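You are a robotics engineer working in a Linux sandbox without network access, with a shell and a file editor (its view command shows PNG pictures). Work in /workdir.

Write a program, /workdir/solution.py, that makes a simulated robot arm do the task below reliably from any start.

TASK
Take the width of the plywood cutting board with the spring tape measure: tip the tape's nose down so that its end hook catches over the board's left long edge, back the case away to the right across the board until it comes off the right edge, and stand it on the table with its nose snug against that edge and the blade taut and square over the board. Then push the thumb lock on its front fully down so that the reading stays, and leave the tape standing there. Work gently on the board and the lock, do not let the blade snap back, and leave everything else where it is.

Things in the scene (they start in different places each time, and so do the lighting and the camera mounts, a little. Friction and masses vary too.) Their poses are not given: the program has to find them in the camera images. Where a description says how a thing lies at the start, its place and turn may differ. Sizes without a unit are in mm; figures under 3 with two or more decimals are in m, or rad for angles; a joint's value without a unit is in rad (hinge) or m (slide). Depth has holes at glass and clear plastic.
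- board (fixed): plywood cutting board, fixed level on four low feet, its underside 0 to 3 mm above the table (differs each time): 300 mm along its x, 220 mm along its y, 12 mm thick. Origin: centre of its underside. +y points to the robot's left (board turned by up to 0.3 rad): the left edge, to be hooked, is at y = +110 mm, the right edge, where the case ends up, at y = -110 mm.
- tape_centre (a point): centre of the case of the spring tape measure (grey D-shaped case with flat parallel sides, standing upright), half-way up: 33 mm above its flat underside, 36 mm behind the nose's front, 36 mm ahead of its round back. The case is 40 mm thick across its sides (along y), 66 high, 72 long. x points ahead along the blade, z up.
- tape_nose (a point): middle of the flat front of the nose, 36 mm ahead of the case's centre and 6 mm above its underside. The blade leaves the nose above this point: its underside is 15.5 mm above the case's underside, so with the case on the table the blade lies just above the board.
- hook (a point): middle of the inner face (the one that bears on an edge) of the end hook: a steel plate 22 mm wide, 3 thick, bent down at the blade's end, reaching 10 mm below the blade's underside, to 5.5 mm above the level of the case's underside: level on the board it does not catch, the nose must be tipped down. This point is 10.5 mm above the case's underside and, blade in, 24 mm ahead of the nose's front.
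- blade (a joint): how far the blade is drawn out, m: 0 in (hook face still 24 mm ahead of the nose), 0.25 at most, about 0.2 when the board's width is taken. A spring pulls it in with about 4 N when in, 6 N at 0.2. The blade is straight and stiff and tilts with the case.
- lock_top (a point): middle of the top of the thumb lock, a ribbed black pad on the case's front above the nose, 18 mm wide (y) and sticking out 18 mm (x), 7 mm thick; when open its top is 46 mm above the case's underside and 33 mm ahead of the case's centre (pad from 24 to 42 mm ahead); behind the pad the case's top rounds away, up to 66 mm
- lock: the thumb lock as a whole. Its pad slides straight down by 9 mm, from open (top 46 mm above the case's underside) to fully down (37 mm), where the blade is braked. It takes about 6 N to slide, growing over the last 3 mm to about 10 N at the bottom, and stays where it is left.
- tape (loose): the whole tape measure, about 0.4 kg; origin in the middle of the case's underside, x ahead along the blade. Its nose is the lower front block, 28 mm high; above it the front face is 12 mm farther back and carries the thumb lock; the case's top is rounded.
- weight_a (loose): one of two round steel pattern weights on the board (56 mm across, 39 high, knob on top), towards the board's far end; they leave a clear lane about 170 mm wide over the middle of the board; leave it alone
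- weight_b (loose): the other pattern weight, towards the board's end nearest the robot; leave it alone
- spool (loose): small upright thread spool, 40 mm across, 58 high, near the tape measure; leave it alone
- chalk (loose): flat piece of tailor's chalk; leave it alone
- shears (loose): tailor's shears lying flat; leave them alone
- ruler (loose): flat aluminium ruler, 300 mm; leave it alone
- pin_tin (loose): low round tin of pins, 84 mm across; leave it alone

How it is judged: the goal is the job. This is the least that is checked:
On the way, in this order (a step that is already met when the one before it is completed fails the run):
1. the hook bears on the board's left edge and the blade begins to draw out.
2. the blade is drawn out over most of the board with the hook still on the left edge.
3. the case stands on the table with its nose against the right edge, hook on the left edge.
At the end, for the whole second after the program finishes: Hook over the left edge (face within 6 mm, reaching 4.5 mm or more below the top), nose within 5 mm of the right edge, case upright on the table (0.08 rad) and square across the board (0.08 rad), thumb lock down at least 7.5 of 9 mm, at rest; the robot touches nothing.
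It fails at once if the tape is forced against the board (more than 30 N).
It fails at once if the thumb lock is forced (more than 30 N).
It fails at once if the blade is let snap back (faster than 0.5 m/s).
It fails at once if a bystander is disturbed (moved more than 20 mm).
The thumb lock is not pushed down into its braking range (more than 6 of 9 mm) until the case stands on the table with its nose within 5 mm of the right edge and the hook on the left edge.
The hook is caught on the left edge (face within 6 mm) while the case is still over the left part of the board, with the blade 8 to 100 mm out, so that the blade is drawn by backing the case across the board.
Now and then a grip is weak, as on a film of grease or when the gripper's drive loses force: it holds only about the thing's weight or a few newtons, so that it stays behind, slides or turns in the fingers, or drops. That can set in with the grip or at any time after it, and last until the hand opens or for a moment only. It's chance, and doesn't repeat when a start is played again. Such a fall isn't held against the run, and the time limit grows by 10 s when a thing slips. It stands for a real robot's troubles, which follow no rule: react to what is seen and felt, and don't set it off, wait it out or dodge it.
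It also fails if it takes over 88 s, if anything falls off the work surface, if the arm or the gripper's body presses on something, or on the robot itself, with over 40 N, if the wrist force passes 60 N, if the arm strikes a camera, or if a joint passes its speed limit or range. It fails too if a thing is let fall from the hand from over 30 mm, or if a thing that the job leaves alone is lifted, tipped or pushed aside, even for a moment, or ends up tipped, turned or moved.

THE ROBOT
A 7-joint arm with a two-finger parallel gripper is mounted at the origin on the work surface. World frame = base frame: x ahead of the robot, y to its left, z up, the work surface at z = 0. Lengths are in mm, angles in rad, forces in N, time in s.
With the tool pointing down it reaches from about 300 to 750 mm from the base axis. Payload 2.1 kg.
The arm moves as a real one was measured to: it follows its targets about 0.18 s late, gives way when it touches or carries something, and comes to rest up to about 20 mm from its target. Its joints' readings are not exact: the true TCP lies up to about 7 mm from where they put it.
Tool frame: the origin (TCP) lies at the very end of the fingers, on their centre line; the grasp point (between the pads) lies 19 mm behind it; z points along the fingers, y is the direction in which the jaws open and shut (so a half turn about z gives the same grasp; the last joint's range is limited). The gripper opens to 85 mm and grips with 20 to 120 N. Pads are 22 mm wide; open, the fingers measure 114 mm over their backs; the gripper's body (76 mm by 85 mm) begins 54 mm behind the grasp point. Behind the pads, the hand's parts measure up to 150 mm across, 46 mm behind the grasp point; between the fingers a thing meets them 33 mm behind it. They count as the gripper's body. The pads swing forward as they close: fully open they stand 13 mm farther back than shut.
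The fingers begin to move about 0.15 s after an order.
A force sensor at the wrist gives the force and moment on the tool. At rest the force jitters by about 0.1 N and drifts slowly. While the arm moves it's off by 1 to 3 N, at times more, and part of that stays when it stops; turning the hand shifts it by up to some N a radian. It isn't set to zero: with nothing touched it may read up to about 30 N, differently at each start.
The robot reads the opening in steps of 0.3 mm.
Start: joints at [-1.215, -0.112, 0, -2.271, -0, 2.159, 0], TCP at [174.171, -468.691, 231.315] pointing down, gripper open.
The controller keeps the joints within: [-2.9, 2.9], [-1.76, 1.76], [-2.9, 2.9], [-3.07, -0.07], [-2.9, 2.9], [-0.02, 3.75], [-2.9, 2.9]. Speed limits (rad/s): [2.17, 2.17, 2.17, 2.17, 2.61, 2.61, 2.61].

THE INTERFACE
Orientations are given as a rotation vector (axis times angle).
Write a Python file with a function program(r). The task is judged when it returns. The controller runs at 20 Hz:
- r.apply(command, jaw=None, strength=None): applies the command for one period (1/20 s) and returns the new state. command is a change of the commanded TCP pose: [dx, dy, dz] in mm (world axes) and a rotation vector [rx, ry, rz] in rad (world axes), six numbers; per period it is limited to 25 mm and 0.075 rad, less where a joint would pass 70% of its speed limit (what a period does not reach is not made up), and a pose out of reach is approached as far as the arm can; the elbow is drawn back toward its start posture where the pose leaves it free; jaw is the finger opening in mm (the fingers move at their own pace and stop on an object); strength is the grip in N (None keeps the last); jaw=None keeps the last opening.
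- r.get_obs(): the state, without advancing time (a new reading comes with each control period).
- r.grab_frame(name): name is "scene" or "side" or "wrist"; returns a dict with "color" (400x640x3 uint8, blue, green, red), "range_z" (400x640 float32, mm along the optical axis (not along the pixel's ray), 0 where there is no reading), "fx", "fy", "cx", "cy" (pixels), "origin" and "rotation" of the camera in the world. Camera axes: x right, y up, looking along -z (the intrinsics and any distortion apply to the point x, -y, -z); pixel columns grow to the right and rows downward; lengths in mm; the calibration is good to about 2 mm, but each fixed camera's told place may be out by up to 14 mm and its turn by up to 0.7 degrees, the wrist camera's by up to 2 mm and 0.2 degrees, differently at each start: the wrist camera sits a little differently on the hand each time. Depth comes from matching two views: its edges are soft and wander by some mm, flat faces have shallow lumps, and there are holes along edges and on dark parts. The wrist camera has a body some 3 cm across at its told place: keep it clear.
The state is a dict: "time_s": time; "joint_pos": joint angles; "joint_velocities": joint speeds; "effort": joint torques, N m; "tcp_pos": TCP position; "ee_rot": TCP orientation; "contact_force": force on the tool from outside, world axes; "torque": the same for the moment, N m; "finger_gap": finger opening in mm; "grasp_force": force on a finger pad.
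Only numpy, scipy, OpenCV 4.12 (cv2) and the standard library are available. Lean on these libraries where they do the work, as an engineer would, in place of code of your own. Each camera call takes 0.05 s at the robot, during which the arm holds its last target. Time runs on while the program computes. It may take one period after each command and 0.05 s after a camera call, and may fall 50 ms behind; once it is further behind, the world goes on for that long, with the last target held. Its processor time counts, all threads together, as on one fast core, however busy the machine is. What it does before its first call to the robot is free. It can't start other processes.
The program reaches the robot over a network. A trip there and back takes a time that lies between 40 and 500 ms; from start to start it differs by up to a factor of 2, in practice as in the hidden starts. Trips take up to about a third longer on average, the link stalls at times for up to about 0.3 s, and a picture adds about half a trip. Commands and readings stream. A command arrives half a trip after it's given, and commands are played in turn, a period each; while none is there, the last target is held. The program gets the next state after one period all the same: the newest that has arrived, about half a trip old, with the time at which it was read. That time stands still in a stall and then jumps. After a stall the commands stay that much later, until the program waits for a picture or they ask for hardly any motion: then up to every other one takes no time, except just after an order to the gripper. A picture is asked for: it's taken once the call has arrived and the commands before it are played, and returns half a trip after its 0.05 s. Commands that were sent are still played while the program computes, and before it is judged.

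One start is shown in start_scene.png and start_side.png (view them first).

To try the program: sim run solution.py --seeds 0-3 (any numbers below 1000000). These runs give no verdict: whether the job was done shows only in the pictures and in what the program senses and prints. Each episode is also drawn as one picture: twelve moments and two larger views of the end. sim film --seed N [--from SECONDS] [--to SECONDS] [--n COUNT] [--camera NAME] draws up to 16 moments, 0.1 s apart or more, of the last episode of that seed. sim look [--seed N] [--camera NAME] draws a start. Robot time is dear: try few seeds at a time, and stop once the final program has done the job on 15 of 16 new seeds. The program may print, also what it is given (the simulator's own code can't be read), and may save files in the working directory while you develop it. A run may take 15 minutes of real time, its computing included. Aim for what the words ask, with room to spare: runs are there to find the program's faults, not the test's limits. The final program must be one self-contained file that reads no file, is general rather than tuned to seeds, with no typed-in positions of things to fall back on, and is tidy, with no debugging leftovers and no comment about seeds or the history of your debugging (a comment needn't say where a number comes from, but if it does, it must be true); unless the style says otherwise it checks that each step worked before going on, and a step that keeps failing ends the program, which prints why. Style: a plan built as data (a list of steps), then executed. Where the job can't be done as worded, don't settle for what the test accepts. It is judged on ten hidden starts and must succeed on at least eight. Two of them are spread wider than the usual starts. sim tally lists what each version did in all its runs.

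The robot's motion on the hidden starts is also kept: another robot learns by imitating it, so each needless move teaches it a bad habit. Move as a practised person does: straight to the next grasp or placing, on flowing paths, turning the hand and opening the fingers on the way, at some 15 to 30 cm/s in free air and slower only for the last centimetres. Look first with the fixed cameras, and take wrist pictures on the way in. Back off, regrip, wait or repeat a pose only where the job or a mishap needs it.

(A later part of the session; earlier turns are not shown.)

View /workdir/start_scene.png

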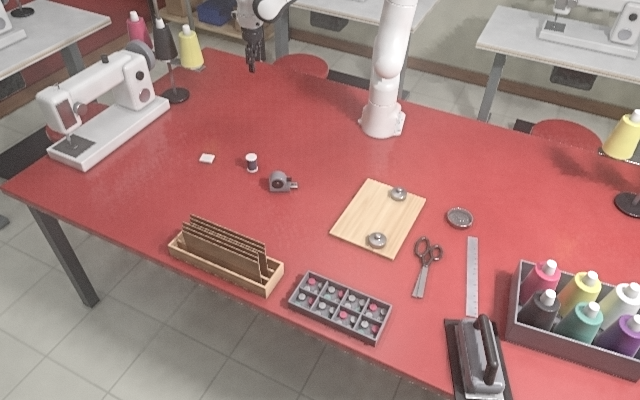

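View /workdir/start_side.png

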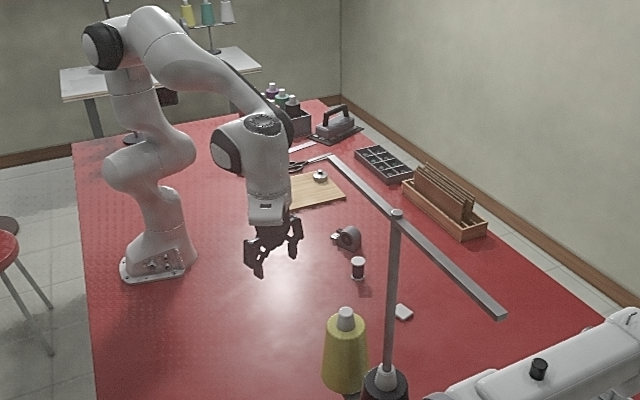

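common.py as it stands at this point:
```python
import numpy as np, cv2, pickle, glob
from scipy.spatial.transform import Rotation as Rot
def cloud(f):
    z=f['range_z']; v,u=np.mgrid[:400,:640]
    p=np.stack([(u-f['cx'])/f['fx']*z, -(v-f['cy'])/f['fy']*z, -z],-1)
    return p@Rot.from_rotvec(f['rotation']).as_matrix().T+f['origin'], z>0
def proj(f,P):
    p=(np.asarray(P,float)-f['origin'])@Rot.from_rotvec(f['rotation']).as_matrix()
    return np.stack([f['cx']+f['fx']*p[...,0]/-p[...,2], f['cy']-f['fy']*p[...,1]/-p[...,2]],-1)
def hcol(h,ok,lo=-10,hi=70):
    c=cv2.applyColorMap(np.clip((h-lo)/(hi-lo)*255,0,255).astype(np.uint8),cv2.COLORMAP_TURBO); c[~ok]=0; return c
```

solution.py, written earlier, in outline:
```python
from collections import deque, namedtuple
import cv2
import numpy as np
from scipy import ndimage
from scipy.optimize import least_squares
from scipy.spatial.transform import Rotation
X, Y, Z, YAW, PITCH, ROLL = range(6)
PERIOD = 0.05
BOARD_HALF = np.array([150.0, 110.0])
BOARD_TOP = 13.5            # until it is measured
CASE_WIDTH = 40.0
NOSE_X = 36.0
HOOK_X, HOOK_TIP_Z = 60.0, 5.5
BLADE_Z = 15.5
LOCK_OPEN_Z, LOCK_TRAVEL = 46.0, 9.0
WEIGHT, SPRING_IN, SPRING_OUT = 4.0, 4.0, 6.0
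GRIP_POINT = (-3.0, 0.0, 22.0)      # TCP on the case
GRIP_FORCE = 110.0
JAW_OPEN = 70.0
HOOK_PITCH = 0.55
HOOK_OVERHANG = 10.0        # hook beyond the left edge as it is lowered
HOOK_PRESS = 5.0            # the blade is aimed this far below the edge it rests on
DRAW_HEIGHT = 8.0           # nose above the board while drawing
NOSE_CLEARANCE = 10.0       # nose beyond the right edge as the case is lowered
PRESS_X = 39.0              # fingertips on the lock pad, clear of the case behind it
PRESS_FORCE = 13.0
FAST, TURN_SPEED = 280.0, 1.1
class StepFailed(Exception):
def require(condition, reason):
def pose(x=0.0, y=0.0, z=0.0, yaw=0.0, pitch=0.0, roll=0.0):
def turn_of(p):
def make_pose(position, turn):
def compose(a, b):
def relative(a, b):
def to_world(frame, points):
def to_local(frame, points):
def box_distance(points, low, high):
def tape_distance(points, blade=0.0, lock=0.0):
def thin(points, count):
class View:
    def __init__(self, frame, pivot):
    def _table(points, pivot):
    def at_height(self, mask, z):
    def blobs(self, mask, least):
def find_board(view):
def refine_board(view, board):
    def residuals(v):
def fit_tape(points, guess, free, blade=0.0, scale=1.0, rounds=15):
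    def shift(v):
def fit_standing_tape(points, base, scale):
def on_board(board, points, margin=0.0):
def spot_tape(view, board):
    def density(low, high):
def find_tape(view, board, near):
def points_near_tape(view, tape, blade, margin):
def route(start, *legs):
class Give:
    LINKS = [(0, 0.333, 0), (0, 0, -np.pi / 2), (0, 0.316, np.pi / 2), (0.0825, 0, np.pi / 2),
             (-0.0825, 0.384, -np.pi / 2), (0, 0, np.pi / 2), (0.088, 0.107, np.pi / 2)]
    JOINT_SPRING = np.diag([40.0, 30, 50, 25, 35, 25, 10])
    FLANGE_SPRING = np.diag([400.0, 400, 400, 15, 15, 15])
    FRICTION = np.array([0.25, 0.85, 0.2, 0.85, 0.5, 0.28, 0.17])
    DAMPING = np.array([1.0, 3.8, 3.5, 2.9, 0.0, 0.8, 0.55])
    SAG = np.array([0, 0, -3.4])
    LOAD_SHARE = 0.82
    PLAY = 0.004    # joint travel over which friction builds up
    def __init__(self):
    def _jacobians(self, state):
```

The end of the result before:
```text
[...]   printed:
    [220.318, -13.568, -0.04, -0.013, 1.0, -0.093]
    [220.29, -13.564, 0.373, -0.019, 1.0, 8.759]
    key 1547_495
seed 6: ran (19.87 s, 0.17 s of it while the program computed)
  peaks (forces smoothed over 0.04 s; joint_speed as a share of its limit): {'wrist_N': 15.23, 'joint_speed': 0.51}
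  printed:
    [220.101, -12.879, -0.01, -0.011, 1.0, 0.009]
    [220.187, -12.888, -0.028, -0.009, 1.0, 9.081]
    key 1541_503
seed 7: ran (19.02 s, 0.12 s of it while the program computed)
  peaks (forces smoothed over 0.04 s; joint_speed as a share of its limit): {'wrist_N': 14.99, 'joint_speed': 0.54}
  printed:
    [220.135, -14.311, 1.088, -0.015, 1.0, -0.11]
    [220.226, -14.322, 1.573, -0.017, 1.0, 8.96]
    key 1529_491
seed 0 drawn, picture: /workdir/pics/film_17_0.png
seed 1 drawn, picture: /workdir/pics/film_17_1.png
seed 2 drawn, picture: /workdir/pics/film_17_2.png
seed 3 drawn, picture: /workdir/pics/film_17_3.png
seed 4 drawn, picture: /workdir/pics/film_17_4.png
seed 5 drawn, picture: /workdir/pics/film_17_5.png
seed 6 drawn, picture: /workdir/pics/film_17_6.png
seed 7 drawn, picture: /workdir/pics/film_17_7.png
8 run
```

```bash
cd /workdir; python3 show.py 1541_503 3; cat > sig.py <<'E'
from common import *
import sys,os
fs=sorted(glob.glob('d/r_*'),key=os.path.getmtime)[-int(sys.argv[1]):]
for fn in fs:
    log,fr=pickle.load(open(fn,'rb')); H=[l for l in log if l['grip'] is not None]
    if not H: print(fn,'no grip');continue
    gf=[l['o']['grasp_force'] for l in H]; gap=[l['o']['finger_gap'] for l in H]
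    g=[];[g.append(tuple(np.round(l['grip'][[0,2,4]],2).tolist())) for l in H if not g or tuple(np.round(l['grip'][[0,2,4]],2))!=g[-1]]
    T={};[T.setdefault(l['name'],l['o']['time_s']) for l in log]
    print(fn[4:-3],'gf %.0f-%.0f gap %.1f-%.1f'%(min(gf),max(gf),min(gap),max(gap)),g,'lag %.1f'%log[-1]['lag'],np.round(np.diff(list(T.values())),1))
E
python3 sig.py 8
```

```text
t name | case back,lat,h(nose over board),pitch,yaw hookz | offset(along lat z yaw pitch roll) | F(along lat z) Tpitch | gap gf lag
 0.39 reach_ove  693.9  305.8  215.5 -0.005  0.424  234.3 |    0.0    0.0    0.0      0      0      0 |   -0.1   -0.1   -0.0   0.00 |   85.5    0.0    4.5
 0.54 reach_ove  693.9  305.8  215.5 -0.005  0.424  234.3 |   -0.0   -0.0    0.0      0     -0     -0 |   -0.0   -0.0    0.0  -0.01 |   85.5    0.0    4.5
 0.69 reach_ove  692.8  303.4  215.5 -0.005  0.429  234.3 |   -0.0    0.1    0.0      0     -0      0 |   -0.6    1.2   -0.2   0.07 |   70.8    0.0    4.5
 0.84 reach_ove  684.0  283.0  214.5 -0.001  0.444  230.4 |   -0.1    0.1    0.3      1      0      0 |   -1.1    1.7    1.1   0.09 |   69.9    0.0    4.6
 0.95 reach_ove  671.0  255.6  210.8  0.003  0.461  224.4 |   -0.2    0.0    0.5      1      0      0 |    1.0    0.9   -0.5   0.02 |   69.9    0.0    4.8
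 0.95 reach_ove  671.0  255.6  210.8  0.003  0.461  224.4 |   -0.2    0.0    0.6      1      1      0 |    1.0    0.9   -0.5   0.02 |   69.9    0.0    4.9
 1.28 reach_ove  631.7  188.6  192.7  0.001  0.508  207.6 |   -0.1    0.1    0.7      2      1      1 |    1.0   -1.7   -0.4  -0.14 |   69.9    0.0    5.0
 1.44 reach_ove  629.6  183.1  190.5  0.002  0.512  204.5 |    0.0    0.2    0.7      2      1      1 |   -0.8    2.4    0.1   0.14 |   69.9    0.0    5.6
 1.59 reach_ove  614.7  154.0  186.3  0.006  0.529  198.4 |    0.2    0.4    0.7      2      2      1 |   -1.2    1.7    1.0   0.05 |   69.9    0.0    6.6
 1.74 reach_ove  593.2  110.5  181.1  0.003  0.554  195.1 |    0.3    0.6    0.8      2      2      1 |    0.2    0.2    0.0  -0.02 |   69.9    0.0    7.4
 1.88 reach_ove  575.8   71.9  174.6  0.001  0.579  189.7 |    0.4    0.7    1.1      2      2      0 |    0.3    0.8    0.3   0.01 |   69.9    0.0    7.8
 2.03 reach_ove  560.0   35.2  166.4  0.002  0.605  180.6 |    0.5    0.6    1.4      2      2     -1 |   -0.1    0.4   -0.3   0.04 |   69.9    0.0    8.1
 2.18 reach_ove  543.5   -2.9  158.3  0.007  0.631  169.9 |    0.5    0.6    1.5      2      3     -1 |    0.1   -0.2   -1.2   0.03 |   69.9    0.0    8.4
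 2.34 reach_ove  524.8  -44.1  149.7  0.012  0.658  158.9 |    0.3    0.6    1.7      2      3     -2 |    0.3    0.5    0.0   0.04 |   69.9    0.0    8.5
 2.48 reach_ove  506.5  -79.7  142.4  0.010  0.683  153.0 |    0.1    0.5    1.8      2      4     -2 |   -0.7    0.5    1.0   0.06 |   69.9    0.0    8.6
 3.07 grasp      449.8 -181.4  115.2 -0.024  0.758  141.6 |    0.7    0.0    1.6      3      4     -5 |    0.8   -0.2   -0.4   0.00 |   69.9    0.0    8.7
 3.22 grasp      453.3 -181.6  116.6 -0.022  0.754  141.9 |    1.9   -1.7    0.5      6      3     -9 |    0.2   -0.1    0.8   0.06 |   69.9    0.0    8.7
 3.38 grasp      457.0 -179.1  115.0 -0.021  0.743  139.9 |    1.9   -3.2    0.1      6      3    -10 |   -0.2    0.0    0.9   0.07 |   69.9    0.0    8.7
 3.52 grasp      457.6 -172.8  103.3 -0.010  0.706  123.5 |    1.2   -3.3   -0.8      3      4    -10 |   -0.7   -0.6   -0.1   0.05 |   69.9    0.0    8.7
 3.67 grasp      453.7 -164.1   78.8 -0.002  0.663   95.0 |    1.1   -3.3   -0.9      2      4    -10 |    0.9    1.0   -1.5  -0.02 |   69.9    0.0    7.9
 3.83 grasp      450.7 -158.7   54.2 -0.001  0.648   70.0 |    1.2   -3.2   -1.0      3      4    -10 |    0.1    0.8   -0.3  -0.06 |   69.9    0.0    7.5
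 3.98 grasp      451.4 -157.8   32.7 -0.001  0.646   48.5 |    1.3   -3.0   -1.3      5      4     -9 |    0.6    0.1   -0.4  -0.02 |   69.9    0.0    7.3
 4.12 grasp      452.7 -156.4   16.9 -0.001  0.645   32.9 |    1.2   -2.6   -1.6      6      4     -7 |   -0.3    0.6   -1.1  -0.01 |   69.9    0.0    7.3
 4.27 grasp      453.5 -155.7   10.6  0.000  0.646   26.0 |    0.9   -1.7   -2.2      8      4     -5 |    0.1    0.3   -0.1  -0.02 |   69.9    0.0    7.3
 4.42 grasp      453.6 -156.0   10.0  0.002  0.646   24.4 |    0.4   -0.8   -2.4     11      4     -1 |    0.1    0.5   -0.1  -0.02 |   69.9    0.0    7.3
 4.58 grasp      452.4 -156.8   10.1  0.001  0.641   25.1 |    0.2   -0.4   -2.0     12      5      0 |   -0.2   -0.1    0.2  -0.02 |   69.9    0.0    7.3
 4.72 grasp      451.2 -157.9   10.7 -0.002  0.634   27.0 |    0.2   -0.4   -2.0     12      5      0 |    0.1    0.0   -0.0  -0.01 |   69.9    0.0    7.3
 4.87 grasp      451.0 -158.7   11.3 -0.003  0.629   27.9 |    0.2   -0.4   -2.0     12      5      0 |    0.1   -0.1   -0.0  -0.00 |   57.1    0.0    7.3
 5.02 grasp      450.7 -160.5   12.6 -0.000  0.626   28.2 |    0.2   -0.4   -2.0     12      5      0 |    0.4   -0.1   -1.7  -0.07 |   38.9  110.6    7.3
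 5.17 carry_to_  419.4 -138.0  -13.9 -0.000  0.624    1.6 |    0.5   -0.5   -0.8     10      5     -0 |    0.2    0.3    1.5  -0.15 |   38.9  111.0    7.3
 5.33 carry_to_  419.5 -138.2  -13.8  0.000  0.623    1.6 |    0.7   -0.7    0.0      7      5     -0 |    0.3    0.4   -2.1  -0.18 |   38.9  111.1    7.3
 5.47 carry_to_  420.2 -138.7  -10.8  0.003  0.622    3.6 |    0.8   -0.8    0.8      5      5     -1 |   -0.2   -0.7   -5.0  -0.01 |   38.9  111.0    7.3
 5.62 carry_to_  420.2 -138.7    5.4  0.001  0.618   20.5 |    0.8   -1.0    1.2      3      5     -1 |   -0.2   -0.4   -4.1   0.03 |   38.9  111.0    7.3
 5.78 carry_to_  414.4 -135.3   27.0  0.010  0.599   38.2 |    0.9   -1.2    1.4      1      6     -1 |   -2.5   -1.0   -2.4   0.27 |   38.9  111.0    7.3
 5.92 carry_to_  389.6 -119.8   37.0  0.023  0.524   43.5 |    0.8   -1.2    1.6     -1      6     -1 |   -1.6   -0.9   -2.7   0.19 |   38.9  110.8    6.9
 6.07 carry_to_  346.8  -96.0   36.7  0.031  0.426   41.3 |    0.9   -1.4    1.9     -1      7     -2 |    0.2    0.1   -2.9  -0.20 |   38.9  110.8    6.6
 6.22 carry_to_  307.9  -69.4   33.0  0.052  0.327   32.6 |    1.1   -1.6    2.2     -1      7     -1 |    0.8    0.4   -2.8  -0.31 |   38.9  110.7    6.2
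 6.38 carry_to_  273.2  -42.9   30.3  0.076  0.219   25.0 |    1.3   -1.7    2.3     -0      7     -1 |    0.3    0.2   -3.9  -0.33 |   38.9  110.6    5.9
 6.53 carry_to_  241.8  -19.9   29.4  0.097  0.115   21.5 |    1.5   -1.6    2.3      1      7      0 |   -0.6    0.2   -4.4  -0.38 |   38.9  110.6    5.6
 6.67 carry_to_  211.5   -2.5   28.8  0.131  0.033   16.6 |    1.5   -1.6    2.4      1      8      2 |   -1.2    0.5   -4.0  -0.43 |   38.9  110.6    5.5
 6.83 carry_to_  179.4    5.2   27.3  0.190  0.001    8.6 |    1.4   -1.5    2.5      2      9      2 |   -1.1   -0.9   -3.6  -0.65 |   38.9  110.6    5.4
 6.97 carry_to_  147.5    9.1   28.7  0.261 -0.005    5.3 |    1.4   -1.1    2.5      2     10      3 |   -0.6   -0.3   -2.9  -0.90 |   38.9  110.7    5.3
 7.12 carry_to_  111.6    6.7   28.9  0.346 -0.004    5.2 |    1.4   -0.7    2.7      1     10      4 |   -0.0   -0.5   -2.8  -1.16 |   38.9  110.7    5.3
 7.26 carry_to_   82.3    4.7   26.7  0.419  0.000    7.0 |    1.4   -0.3    2.9      1     10      5 |   -0.5   -0.6   -4.6  -1.37 |   38.9  110.7    5.3
 7.42 carry_to_   46.8    3.0   23.7  0.505  0.008   15.6 |    1.3   -0.1    2.9      1     10      6 |    1.5   -1.1   -3.4  -1.71 |   38.9  110.7    5.3
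 7.76 lower_hoo   21.3   -1.4   18.2  0.555 -0.002   23.3 |    3.5    0.7    0.8      9      9      9 |   -0.3   -0.8   -4.3  -1.79 |   38.9  110.7    5.3
 7.92 lower_hoo   27.2   -4.7   19.1  0.559 -0.013   20.3 |    4.8    0.6   -0.6     11     10     10 |   -0.9   -0.7   -4.1  -1.69 |   38.9  110.7    5.3
 8.07 lower_hoo   28.9   -5.5   19.3  0.561 -0.016   19.4 |    4.4   -0.0   -1.5     12     11     10 |   -1.3   -0.8   -4.1  -1.64 |   38.9  110.7    5.3
 8.22 lower_hoo   23.4   -3.8   16.7  0.561 -0.004   20.3 |    3.9   -0.5   -1.6     12     12     10 |   -0.7   -0.8   -3.8  -1.69 |   38.9  110.7    5.3
 8.37 lower_hoo   16.9   -1.5   10.2  0.561  0.007   17.9 |    3.6   -0.7   -1.1     14     14     10 |   -0.3   -0.1   -3.8  -1.79 |   38.9  110.7    5.3
 8.51 lower_hoo   15.5   -0.8    4.3  0.562  0.011   12.8 |    3.3   -0.9   -0.6     16     16     10 |    0.0   -0.4   -4.4  -1.82 |   38.9  110.7    5.3
 8.67 draw_blad   17.1   -1.9    1.4  0.565  0.010    8.9 |    2.8   -1.2    0.0     18     18      9 |   -0.4   -0.6   -4.3  -1.76 |   38.9  110.7    5.3
 8.82 draw_blad   17.3   -2.2    1.1  0.561  0.002    8.5 |    1.9   -1.7    0.4     20     18      8 |   -0.5   -0.6   -3.9  -1.73 |   38.9  110.7    5.3
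 8.97 draw_blad   16.4   -1.1    0.4  0.557 -0.005    8.5 |    1.2   -2.1    0.7     19     18      7 |   -0.1   -0.7   -4.1  -1.76 |   38.9  110.7    5.3
 9.11 draw_blad   18.0   -1.4   -0.4  0.557 -0.008    6.6 |    1.0   -2.2    0.8     17     18      7 |    1.7    0.1   -0.5  -1.72 |   38.9  111.2    5.3
 9.27 draw_blad   24.4   -1.7   -0.3  0.557 -0.016    2.8 |    1.0   -2.4    0.8     14     18      5 |    4.5    0.6   -2.2  -3.07 |   38.9  111.4    5.3
 9.42 draw_blad   26.3   -1.7    0.2  0.548 -0.017    2.4 |    1.2   -2.6    0.7     11     18      2 |    5.7   -0.5   -2.8  -3.29 |   38.9  111.3    5.3
 9.57 draw_blad   31.4   -2.0    2.0  0.542 -0.015    1.2 |    2.0   -2.8    0.8      8     18     -2 |    6.3   -0.3   -2.5  -3.36 |   38.9  111.3    5.3
 9.71 draw_blad   38.0   -2.4    3.6  0.524 -0.009   -0.5 |    2.7   -3.1    1.1      6     18     -5 |    6.8   -0.4   -2.5  -3.38 |   38.9  111.2    5.3
 9.87 draw_blad   47.2   -1.9    5.5  0.467 -0.005   -0.9 |    3.8   -3.4    1.1      5     18     -7 |    7.1    0.0   -2.2  -3.39 |   38.9  111.2    5.3
10.02 draw_blad   62.1   -1.4    9.0  0.408 -0.002   -1.0 |    4.6   -3.6    1.3      5     18     -8 |    6.3    0.1   -1.6  -3.21 |   38.9  111.2    5.3
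10.17 draw_blad   78.7   -0.8   11.0  0.348 -0.001   -1.1 |    5.1   -3.7    1.6      5     18     -8 |    6.2   -0.6   -1.1  -3.15 |   38.9  111.2    5.3
10.31 draw_blad   95.3   -0.2   11.2  0.292  0.001   -1.3 |    5.4   -3.8    2.0      5     18     -8 |    5.7   -0.1   -0.7  -3.16 |   38.9  111.2    5.3
10.47 draw_blad  115.7    0.4   11.0  0.241  0.002   -1.6 |    5.5   -3.8    2.3      5     18     -8 |    6.6    0.1   -0.7  -3.13 |   38.9  111.2    5.3
10.62 draw_blad  135.4    0.9   10.6  0.206  0.002   -1.8 |    5.5   -3.7    2.5      5     18     -7 |    5.5   -0.1   -0.4  -3.15 |   38.9  111.2    5.3
10.77 draw_blad  151.6    1.6   10.5  0.186  0.002   -2.2 |    5.5   -3.6    2.8      5     18     -7 |    5.0    0.5   -0.5  -3.11 |   38.9  111.1    5.3
10.91 draw_blad  161.1    1.9   10.3  0.171  0.001   -1.8 |    5.7   -3.4    3.1      6     18     -6 |    6.6   -0.0   -0.7  -3.06 |   38.9  111.0    5.3
11.07 draw_blad  178.4    1.8    8.8  0.151  0.004   -2.6 |    5.9   -3.1    3.2      6     18     -6 |    7.1    1.1   -0.1  -3.34 |   38.9  111.1    5.3
11.22 draw_blad  198.9    2.0    8.5  0.135  0.006   -3.0 |    6.3   -3.0    3.2      7     18     -5 |    6.1    0.1    0.2  -3.32 |   38.9  111.2    5.3
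11.37 draw_blad  216.7    2.5    8.3  0.125  0.005   -3.3 |    6.6   -2.7    3.2      7     18     -3 |    5.9    0.8   -0.9  -3.29 |   38.9  111.2    5.3
11.78 stand_cas  228.3   -5.8    9.1  0.092  0.001    3.6 |    6.0   -1.9    3.2      9     18     -0 |    6.2    1.0    0.3  -3.38 |   38.9  111.1    5.3
11.93 stand_cas  228.1   -5.9    8.9  0.091  0.001    3.6 |    5.7   -1.3    3.2     10     18      2 |    5.9    0.9    0.5  -3.33 |   38.9  111.1    5.3
12.08 stand_cas  227.4   -5.6    7.7  0.089  0.002    3.0 |    5.5   -0.9    3.2     10     18      2 |    6.2    0.2    1.3  -3.50 |   38.9  111.1    5.3
12.22 stand_cas  227.7   -4.9    5.3  0.083 -0.002    1.8 |    5.7   -1.2    3.2     11     18      1 |    6.3    0.3    2.9  -3.88 |   38.9  111.2    5.3
12.38 stand_cas  226.7   -3.3    1.7  0.060 -0.008    3.6 |    5.8   -1.5    3.4     11     18     -0 |    5.9   -0.7    0.9  -3.22 |   38.9  111.3    5.3
12.53 stand_cas  227.2   -2.3   -4.2  0.041 -0.012    2.0 |    6.0   -1.9    4.5      8     18     -2 |    5.4   -0.4    2.6  -3.63 |   38.9  111.2    5.3
12.67 stand_cas  225.1   -2.0   -5.9  0.028 -0.013    3.3 |    5.6   -2.2    5.5      5     18     -4 |    5.2   -0.4    1.1  -3.14 |   38.9  111.2    5.3
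12.83 stand_cas  222.0   -1.6   -8.7  0.015 -0.015    3.5 |    5.4   -2.3    5.9      4     18     -5 |    5.6   -0.7    0.7  -3.05 |   38.9  111.1    5.3
12.98 stand_cas  220.2   -1.5  -11.0  0.007 -0.016    2.9 |    5.4   -2.3    5.9      4     18     -5 |    5.4   -1.0    1.5  -3.22 |   38.9  111.1    5.3
13.13 stand_cas  219.7   -1.5  -11.3  0.006 -0.016    2.9 |    5.4   -2.3    5.9      4     18     -5 |    4.6   -1.1    1.9  -2.96 |   38.9  111.1    5.3
13.28 stand_cas  219.6   -1.5  -11.3  0.005 -0.016    3.0 |    5.4   -2.3    5.9      4     18     -5 |    3.0   -1.0    2.7  -2.53 |   38.9  111.1    5.3
13.43 stand_cas  219.5   -1.5  -11.3  0.005 -0.016    3.2 |    5.4   -2.3    5.9      4     18     -5 |    1.6   -0.9    3.2  -2.14 |   38.9  111.1    5.3
13.57 let_go     259.1   -0.7   15.2  0.034 -0.016   21.8 |    5.4   -2.3    5.9      4     18     -5 |    0.2   -0.8    3.8  -1.71 |   38.9  111.1    5.3
13.73 let_go     259.1   -0.7   15.2  0.034 -0.016   21.9 |    5.4   -2.3    5.9      4     18     -5 |   -0.5   -1.0    4.0  -1.54 |   38.9  111.2    5.3
13.88 let_go     259.5    0.7   13.0  0.034 -0.017   19.6 |    5.3   -2.3    6.0      2     17     -5 |   -0.5   -0.5    0.3  -0.16 |   54.4    0.0    5.3
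14.03 let_go     260.4    2.5    9.6  0.034 -0.018   16.2 |    4.9   -1.8    5.6     -2     15     -5 |   -0.4   -0.6   -0.1  -0.15 |   57.9    0.0    5.3
14.18 let_go     260.7    2.9    8.7  0.034 -0.018   15.3 |    4.4   -1.1    4.5     -6     13     -3 |   -0.0   -0.5    0.0  -0.15 |   57.9    0.0    5.3
14.32 let_go     258.7    2.4    9.3  0.033 -0.015   16.2 |    3.9   -0.6    3.4     -9     12     -2 |   -0.3   -0.2   -0.5  -0.10 |   57.9    0.0    5.3
14.48 let_go     248.2    0.5   19.1  0.027  0.000   27.8 |    3.5   -0.4    2.6     -9     12     -2 |   -0.2   -1.1   -0.5  -0.11 |   57.9    0.0    5.3
15.01 press_loc  219.2   -1.2   53.6  0.004  0.010   68.1 |    3.1   -0.6    2.6     -5     12     -3 |   -0.3   -0.7   -0.1  -0.06 |   57.9    0.0    5.3
15.16 press_loc  219.1   -1.1   53.6  0.004  0.009   68.1 |    2.4   -0.9    3.3      1     14     -6 |   -0.1   -0.8    0.1  -0.07 |   57.9    0.0    5.3
15.31 press_loc  219.0   -0.8   53.0  0.003  0.005   67.8 |    2.0   -1.0    3.7      6     15     -7 |   -0.6   -0.8    0.3  -0.08 |   41.0    0.0    5.3
15.44 press_loc  219.0    1.2   48.9  0.003  0.002   63.8 |    1.5   -0.9    4.0      9     15     -8 |    0.3   -0.4   -0.4  -0.09 |   20.9    0.0    5.3
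15.60 press_loc  218.9    2.6   43.6  0.002 -0.001   58.6 |    1.4   -0.7    4.1     10     15     -7 |   -0.2   -0.0   -0.5  -0.09 |    0.3    0.0    5.3
15.76 press_loc  218.9    2.9   42.0  0.002 -0.004   57.0 |    1.4   -0.7    4.1     10     15     -7 |   -0.0    0.1   -0.0  -0.09 |    0.0    0.0    5.3
15.91 press_loc  218.9    2.4   41.7  0.002 -0.004   56.7 |    1.4   -0.7    4.1     10     15     -7 |   -0.1   -0.2    0.2  -0.08 |    0.0    0.0    5.3
16.05 press_loc  218.8    1.9   38.2  0.002 -0.005   53.3 |    1.4   -0.7    4.1     10     15     -7 |   -0.2    0.3    0.6  -0.08 |    0.0    0.0    5.3
16.21 press_loc  218.8    2.6   31.3  0.002 -0.005   46.3 |    1.4   -0.7    4.1     10     15     -7 |   -0.7   -0.1    0.7  -0.08 |    0.0    0.0    5.3
16.36 press_loc  218.6    2.7   26.9  0.002 -0.005   42.0 |    1.4   -0.7    4.1     10     15     -7 |   -0.4    0.6    6.0  -0.04 |    0.0    2.9    5.3
16.51 press_loc  218.6    2.8   24.4  0.002 -0.005   39.5 |    1.4   -0.7    4.1     10     15     -7 |    0.1    0.2    7.7  -0.08 |    0.0    3.8    5.3
16.66 press_loc  218.6    2.8   22.7  0.002 -0.005   37.8 |    1.4   -0.7    4.1     10     15     -7 |    0.1    0.1    9.0  -0.15 |    0.0    4.6    5.3
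16.80 press_loc  218.6    2.8   22.7  0.002 -0.005   37.8 |    1.4   -0.7    4.1     10     15     -7 |    0.1    0.3    9.0  -0.13 |    0.0    4.4    5.3
16.95 press_loc  218.6    2.9   22.5  0.002 -0.005   37.6 |    1.4   -0.7    4.1     10     15     -7 |    0.2   -0.2    9.6  -0.17 |    0.0    4.7    5.3
17.05 press_loc  218.6    2.9   22.1  0.002 -0.005   37.2 |    1.4   -0.7    4.1     10     15     -7 |    0.1   -0.3    9.9  -0.18 |    0.0    4.9    5.3
17.26 press_loc  218.6    2.9   21.6  0.002 -0.005   36.7 |    1.4   -0.7    4.1     10     15     -7 |    0.2    0.4   12.2  -0.13 |    0.0    6.0    5.3
17.41 press_loc  218.6    2.9   21.6  0.002 -0.005   36.7 |    1.4   -0.7    4.1     10     15     -7 |    0.4    0.4   12.6  -0.14 |    0.0    6.3    5.3
17.55 press_loc  218.6    2.9   21.5  0.002 -0.005   36.7 |    1.4   -0.7    4.1     10     15     -7 |    0.6    0.4   13.7  -0.20 |    0.0    6.8    5.3
17.70 press_loc  218.5    3.0   21.5  0.002 -0.005   36.6 |    1.4   -0.7    4.1     10     15     -7 |    0.6    0.4   14.8  -0.21 |    0.0    7.4    5.3
17.84 press_loc  218.5    2.6   21.8  0.002 -0.005   36.9 |    1.4   -0.7    4.1     10     15     -7 |   -0.9    2.3    9.2   0.11 |    0.0    4.5    5.3
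18.01 press_loc  218.5    1.9   23.8  0.002 -0.005   38.9 |    1.4   -0.7    4.1     10     15     -7 |   -0.5    0.0   -1.1  -0.08 |    0.0    0.0    5.3
18.16 press_loc  218.7    2.6   38.0  0.002 -0.006   53.0 |    1.4   -0.7    4.1     10     15     -7 |   -1.5   -0.0   -1.2  -0.05 |    0.0    0.0    5.3
1556_501 gf 111-112 gap 38.9-38.9 [(2.05, -22.28, -0.0), (3.05, -23.43, -0.01), (3.47, -23.37, -0.02)] lag 4.8 [2.  1.6 2.4 0.8 3.  1.8 1.2]
1543_483 gf 111-112 gap 38.9-38.9 [(3.11, -23.55, -0.01), (4.64, -24.21, -0.02), (5.8, -24.16, -0.04)] lag 4.9 [1.7 1.6 2.8 0.9 2.9 1.8 1.1]
1537_502 gf 111-112 gap 38.9-38.9 [(5.7, -25.58, -0.01), (6.86, -25.16, -0.02), (7.86, -25.04, -0.04)] lag 5.7 [2.2 1.9 2.9 1.  3.  1.8 1.2]
1554_514 gf 111-112 gap 38.9-38.9 [(5.6, -26.39, -0.01), (6.65, -26.81, -0.02), (7.24, -26.7, -0.03)] lag 6.7 [1.8 1.9 3.  0.9 3.  1.7 1.2]
1552_523 gf 111-111 gap 38.9-38.9 [(3.41, -22.47, -0.0), (4.91, -22.65, -0.01), (5.25, -22.51, -0.02)] lag 7.2 [1.6 1.7 3.  0.9 2.9 1.8 1.4]
1547_495 gf 110-111 gap 38.9-38.9 [(5.41, -26.68, -0.01), (5.86, -26.49, -0.02), (6.8, -26.43, -0.04)] lag 6.4 [1.9 2.  2.7 1.  3.  1.8 1.2]
1541_503 gf 111-111 gap 38.9-38.9 [(2.49, -26.11, 0.0), (3.58, -26.25, -0.01), (4.66, -26.18, -0.03)] lag 5.3 [2.7 2.  2.6 1.  3.  1.8 1.5]
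1529_491 gf 110-111 gap 38.9-38.9 [(4.83, -22.82, -0.0), (5.68, -22.6, -0.01), (6.02, -22.46, -0.02)] lag 5.5 [1.9 1.7 2.7 0.9 2.9 2.1 1.7]
```

```bash
cd /workdir; cat > v7.py <<'E'
from common import *
import solution as S, os
np.set_printoptions(precision=1,suppress=True,linewidth=200)
fs=sorted(glob.glob('d/r_*'),key=os.path.getmtime)[-8:]
im=np.full((8*200,1800,3),255,np.uint8)
for k,fn in enumerate(fs):
    log,fr=pickle.load(open(fn,'rb'))
    f=fr[-1]; v=S.View(f,f['obs']['tcp_pos']); b=log[-1]['board']; L=S.to_local(b,v.points[v.valid&v.smooth]); 
    out=[]
    for x0 in (-100,-60,-20):
        m=(abs(L[:,0]-x0)<10)&(abs(L[:,1])<7); m2=(abs(L[:,0]-x0)<10)&(abs(abs(L[:,1])-35)<10); out.append(np.median(L[m,2])-np.median(L[m2,2])+b[2])
    f=fr[0]; v=S.View(f,f['origin']); bs=S.find_board(v); tp=S.spot_tape(v,bs)
    P=v.points[v.valid&(v.height>42)&(v.height<70)]; d=np.linalg.norm(P[:,:2]-tp[:2],axis=1); sp=P[(d>55)&(d<220)&~S.on_board(bs,P,10)&(P[:,0]<730)]; sp=np.median(sp,0)
    print(fn,np.array(out),'tape in board',S.relative(bs,tp)[[0,1,3]],'spool in tape',S.to_local(tp,sp)[:2],'in board',S.to_local(bs,sp)[:2])
    H=[l for l in log if l['grip'] is not None]; Ri=S.turn_of(b).inv()
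    F=Ri.apply([l['o']['contact_force']-l['zero'] for l in H]);T=Ri.apply([l['o']['torque']-H[0]['o']['torque'] for l in H])
    for g in range(-4,8,2): cv2.line(im,(0,200*k+120-g*15),(1800,200*k+120-g*15),(200,200,200) if g else (0,0,0))
    for y,c in ((F[:,0],(0,0,255)),(F[:,2],(255,0,0)),(-T[:,1]*2,(0,160,0))):
        cv2.polylines(im,[np.c_[np.arange(len(y))*10,200*k+120-y*15].astype(np.int32)],False,c)
    for i in range(1,len(H)):
        if H[i]['name']!=H[i-1]['name']: cv2.line(im,(i*10,200*k),(i*10,200*k+190),(0,0,0))
cv2.imwrite('a.png',im)
E
python3 v7.py
```

View /workdir/a.png

```text
d/r_1556_501.pk [18.8 16.9 16.8] tape in board [-322.2  132.5    0.7] spool in tape [-95.1 -22.2] in board [-384.2   57.1]
d/r_1543_483.pk [15.5 16.3 15.9] tape in board [-381.6  228.5   -0.2] spool in tape [   4.8 -134.4] in board [-406.2   96.3]
d/r_1537_502.pk [16.3 16.4 16. ] tape in board [-378.3 -252.5   -0.1] spool in tape [-30.4 180.3] in board [-391.   -70.1]
d/r_1554_514.pk [20.2 16.9 17. ] tape in board [-402.7  -22.8   -0. ] spool in tape [70. 77.] in board [-331.3   52.9]
d/r_1552_523.pk [21.1 17.  17. ] tape in board [-481.5  -16.6    0. ] spool in tape [ 101.2 -142. ] in board [-373.9 -153.8]
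d/r_1547_495.pk [19.7 16.8 16.7] tape in board [-426.3   25.1    0.5] spool in tape [98.6 61. ] in board [-372.9  127.9]
d/r_1541_503.pk [16.6 16.5 16.2] tape in board [-335.5 -164.3    0.7] spool in tape [104.2 175.7] in board [-378.3   35.4]
d/r_1529_491.pk [18.9 16.7 16.7] tape in board [-411.2   77.8    0.5] spool in tape [-143.  -136.9] in board [-472.6 -110.4]
```

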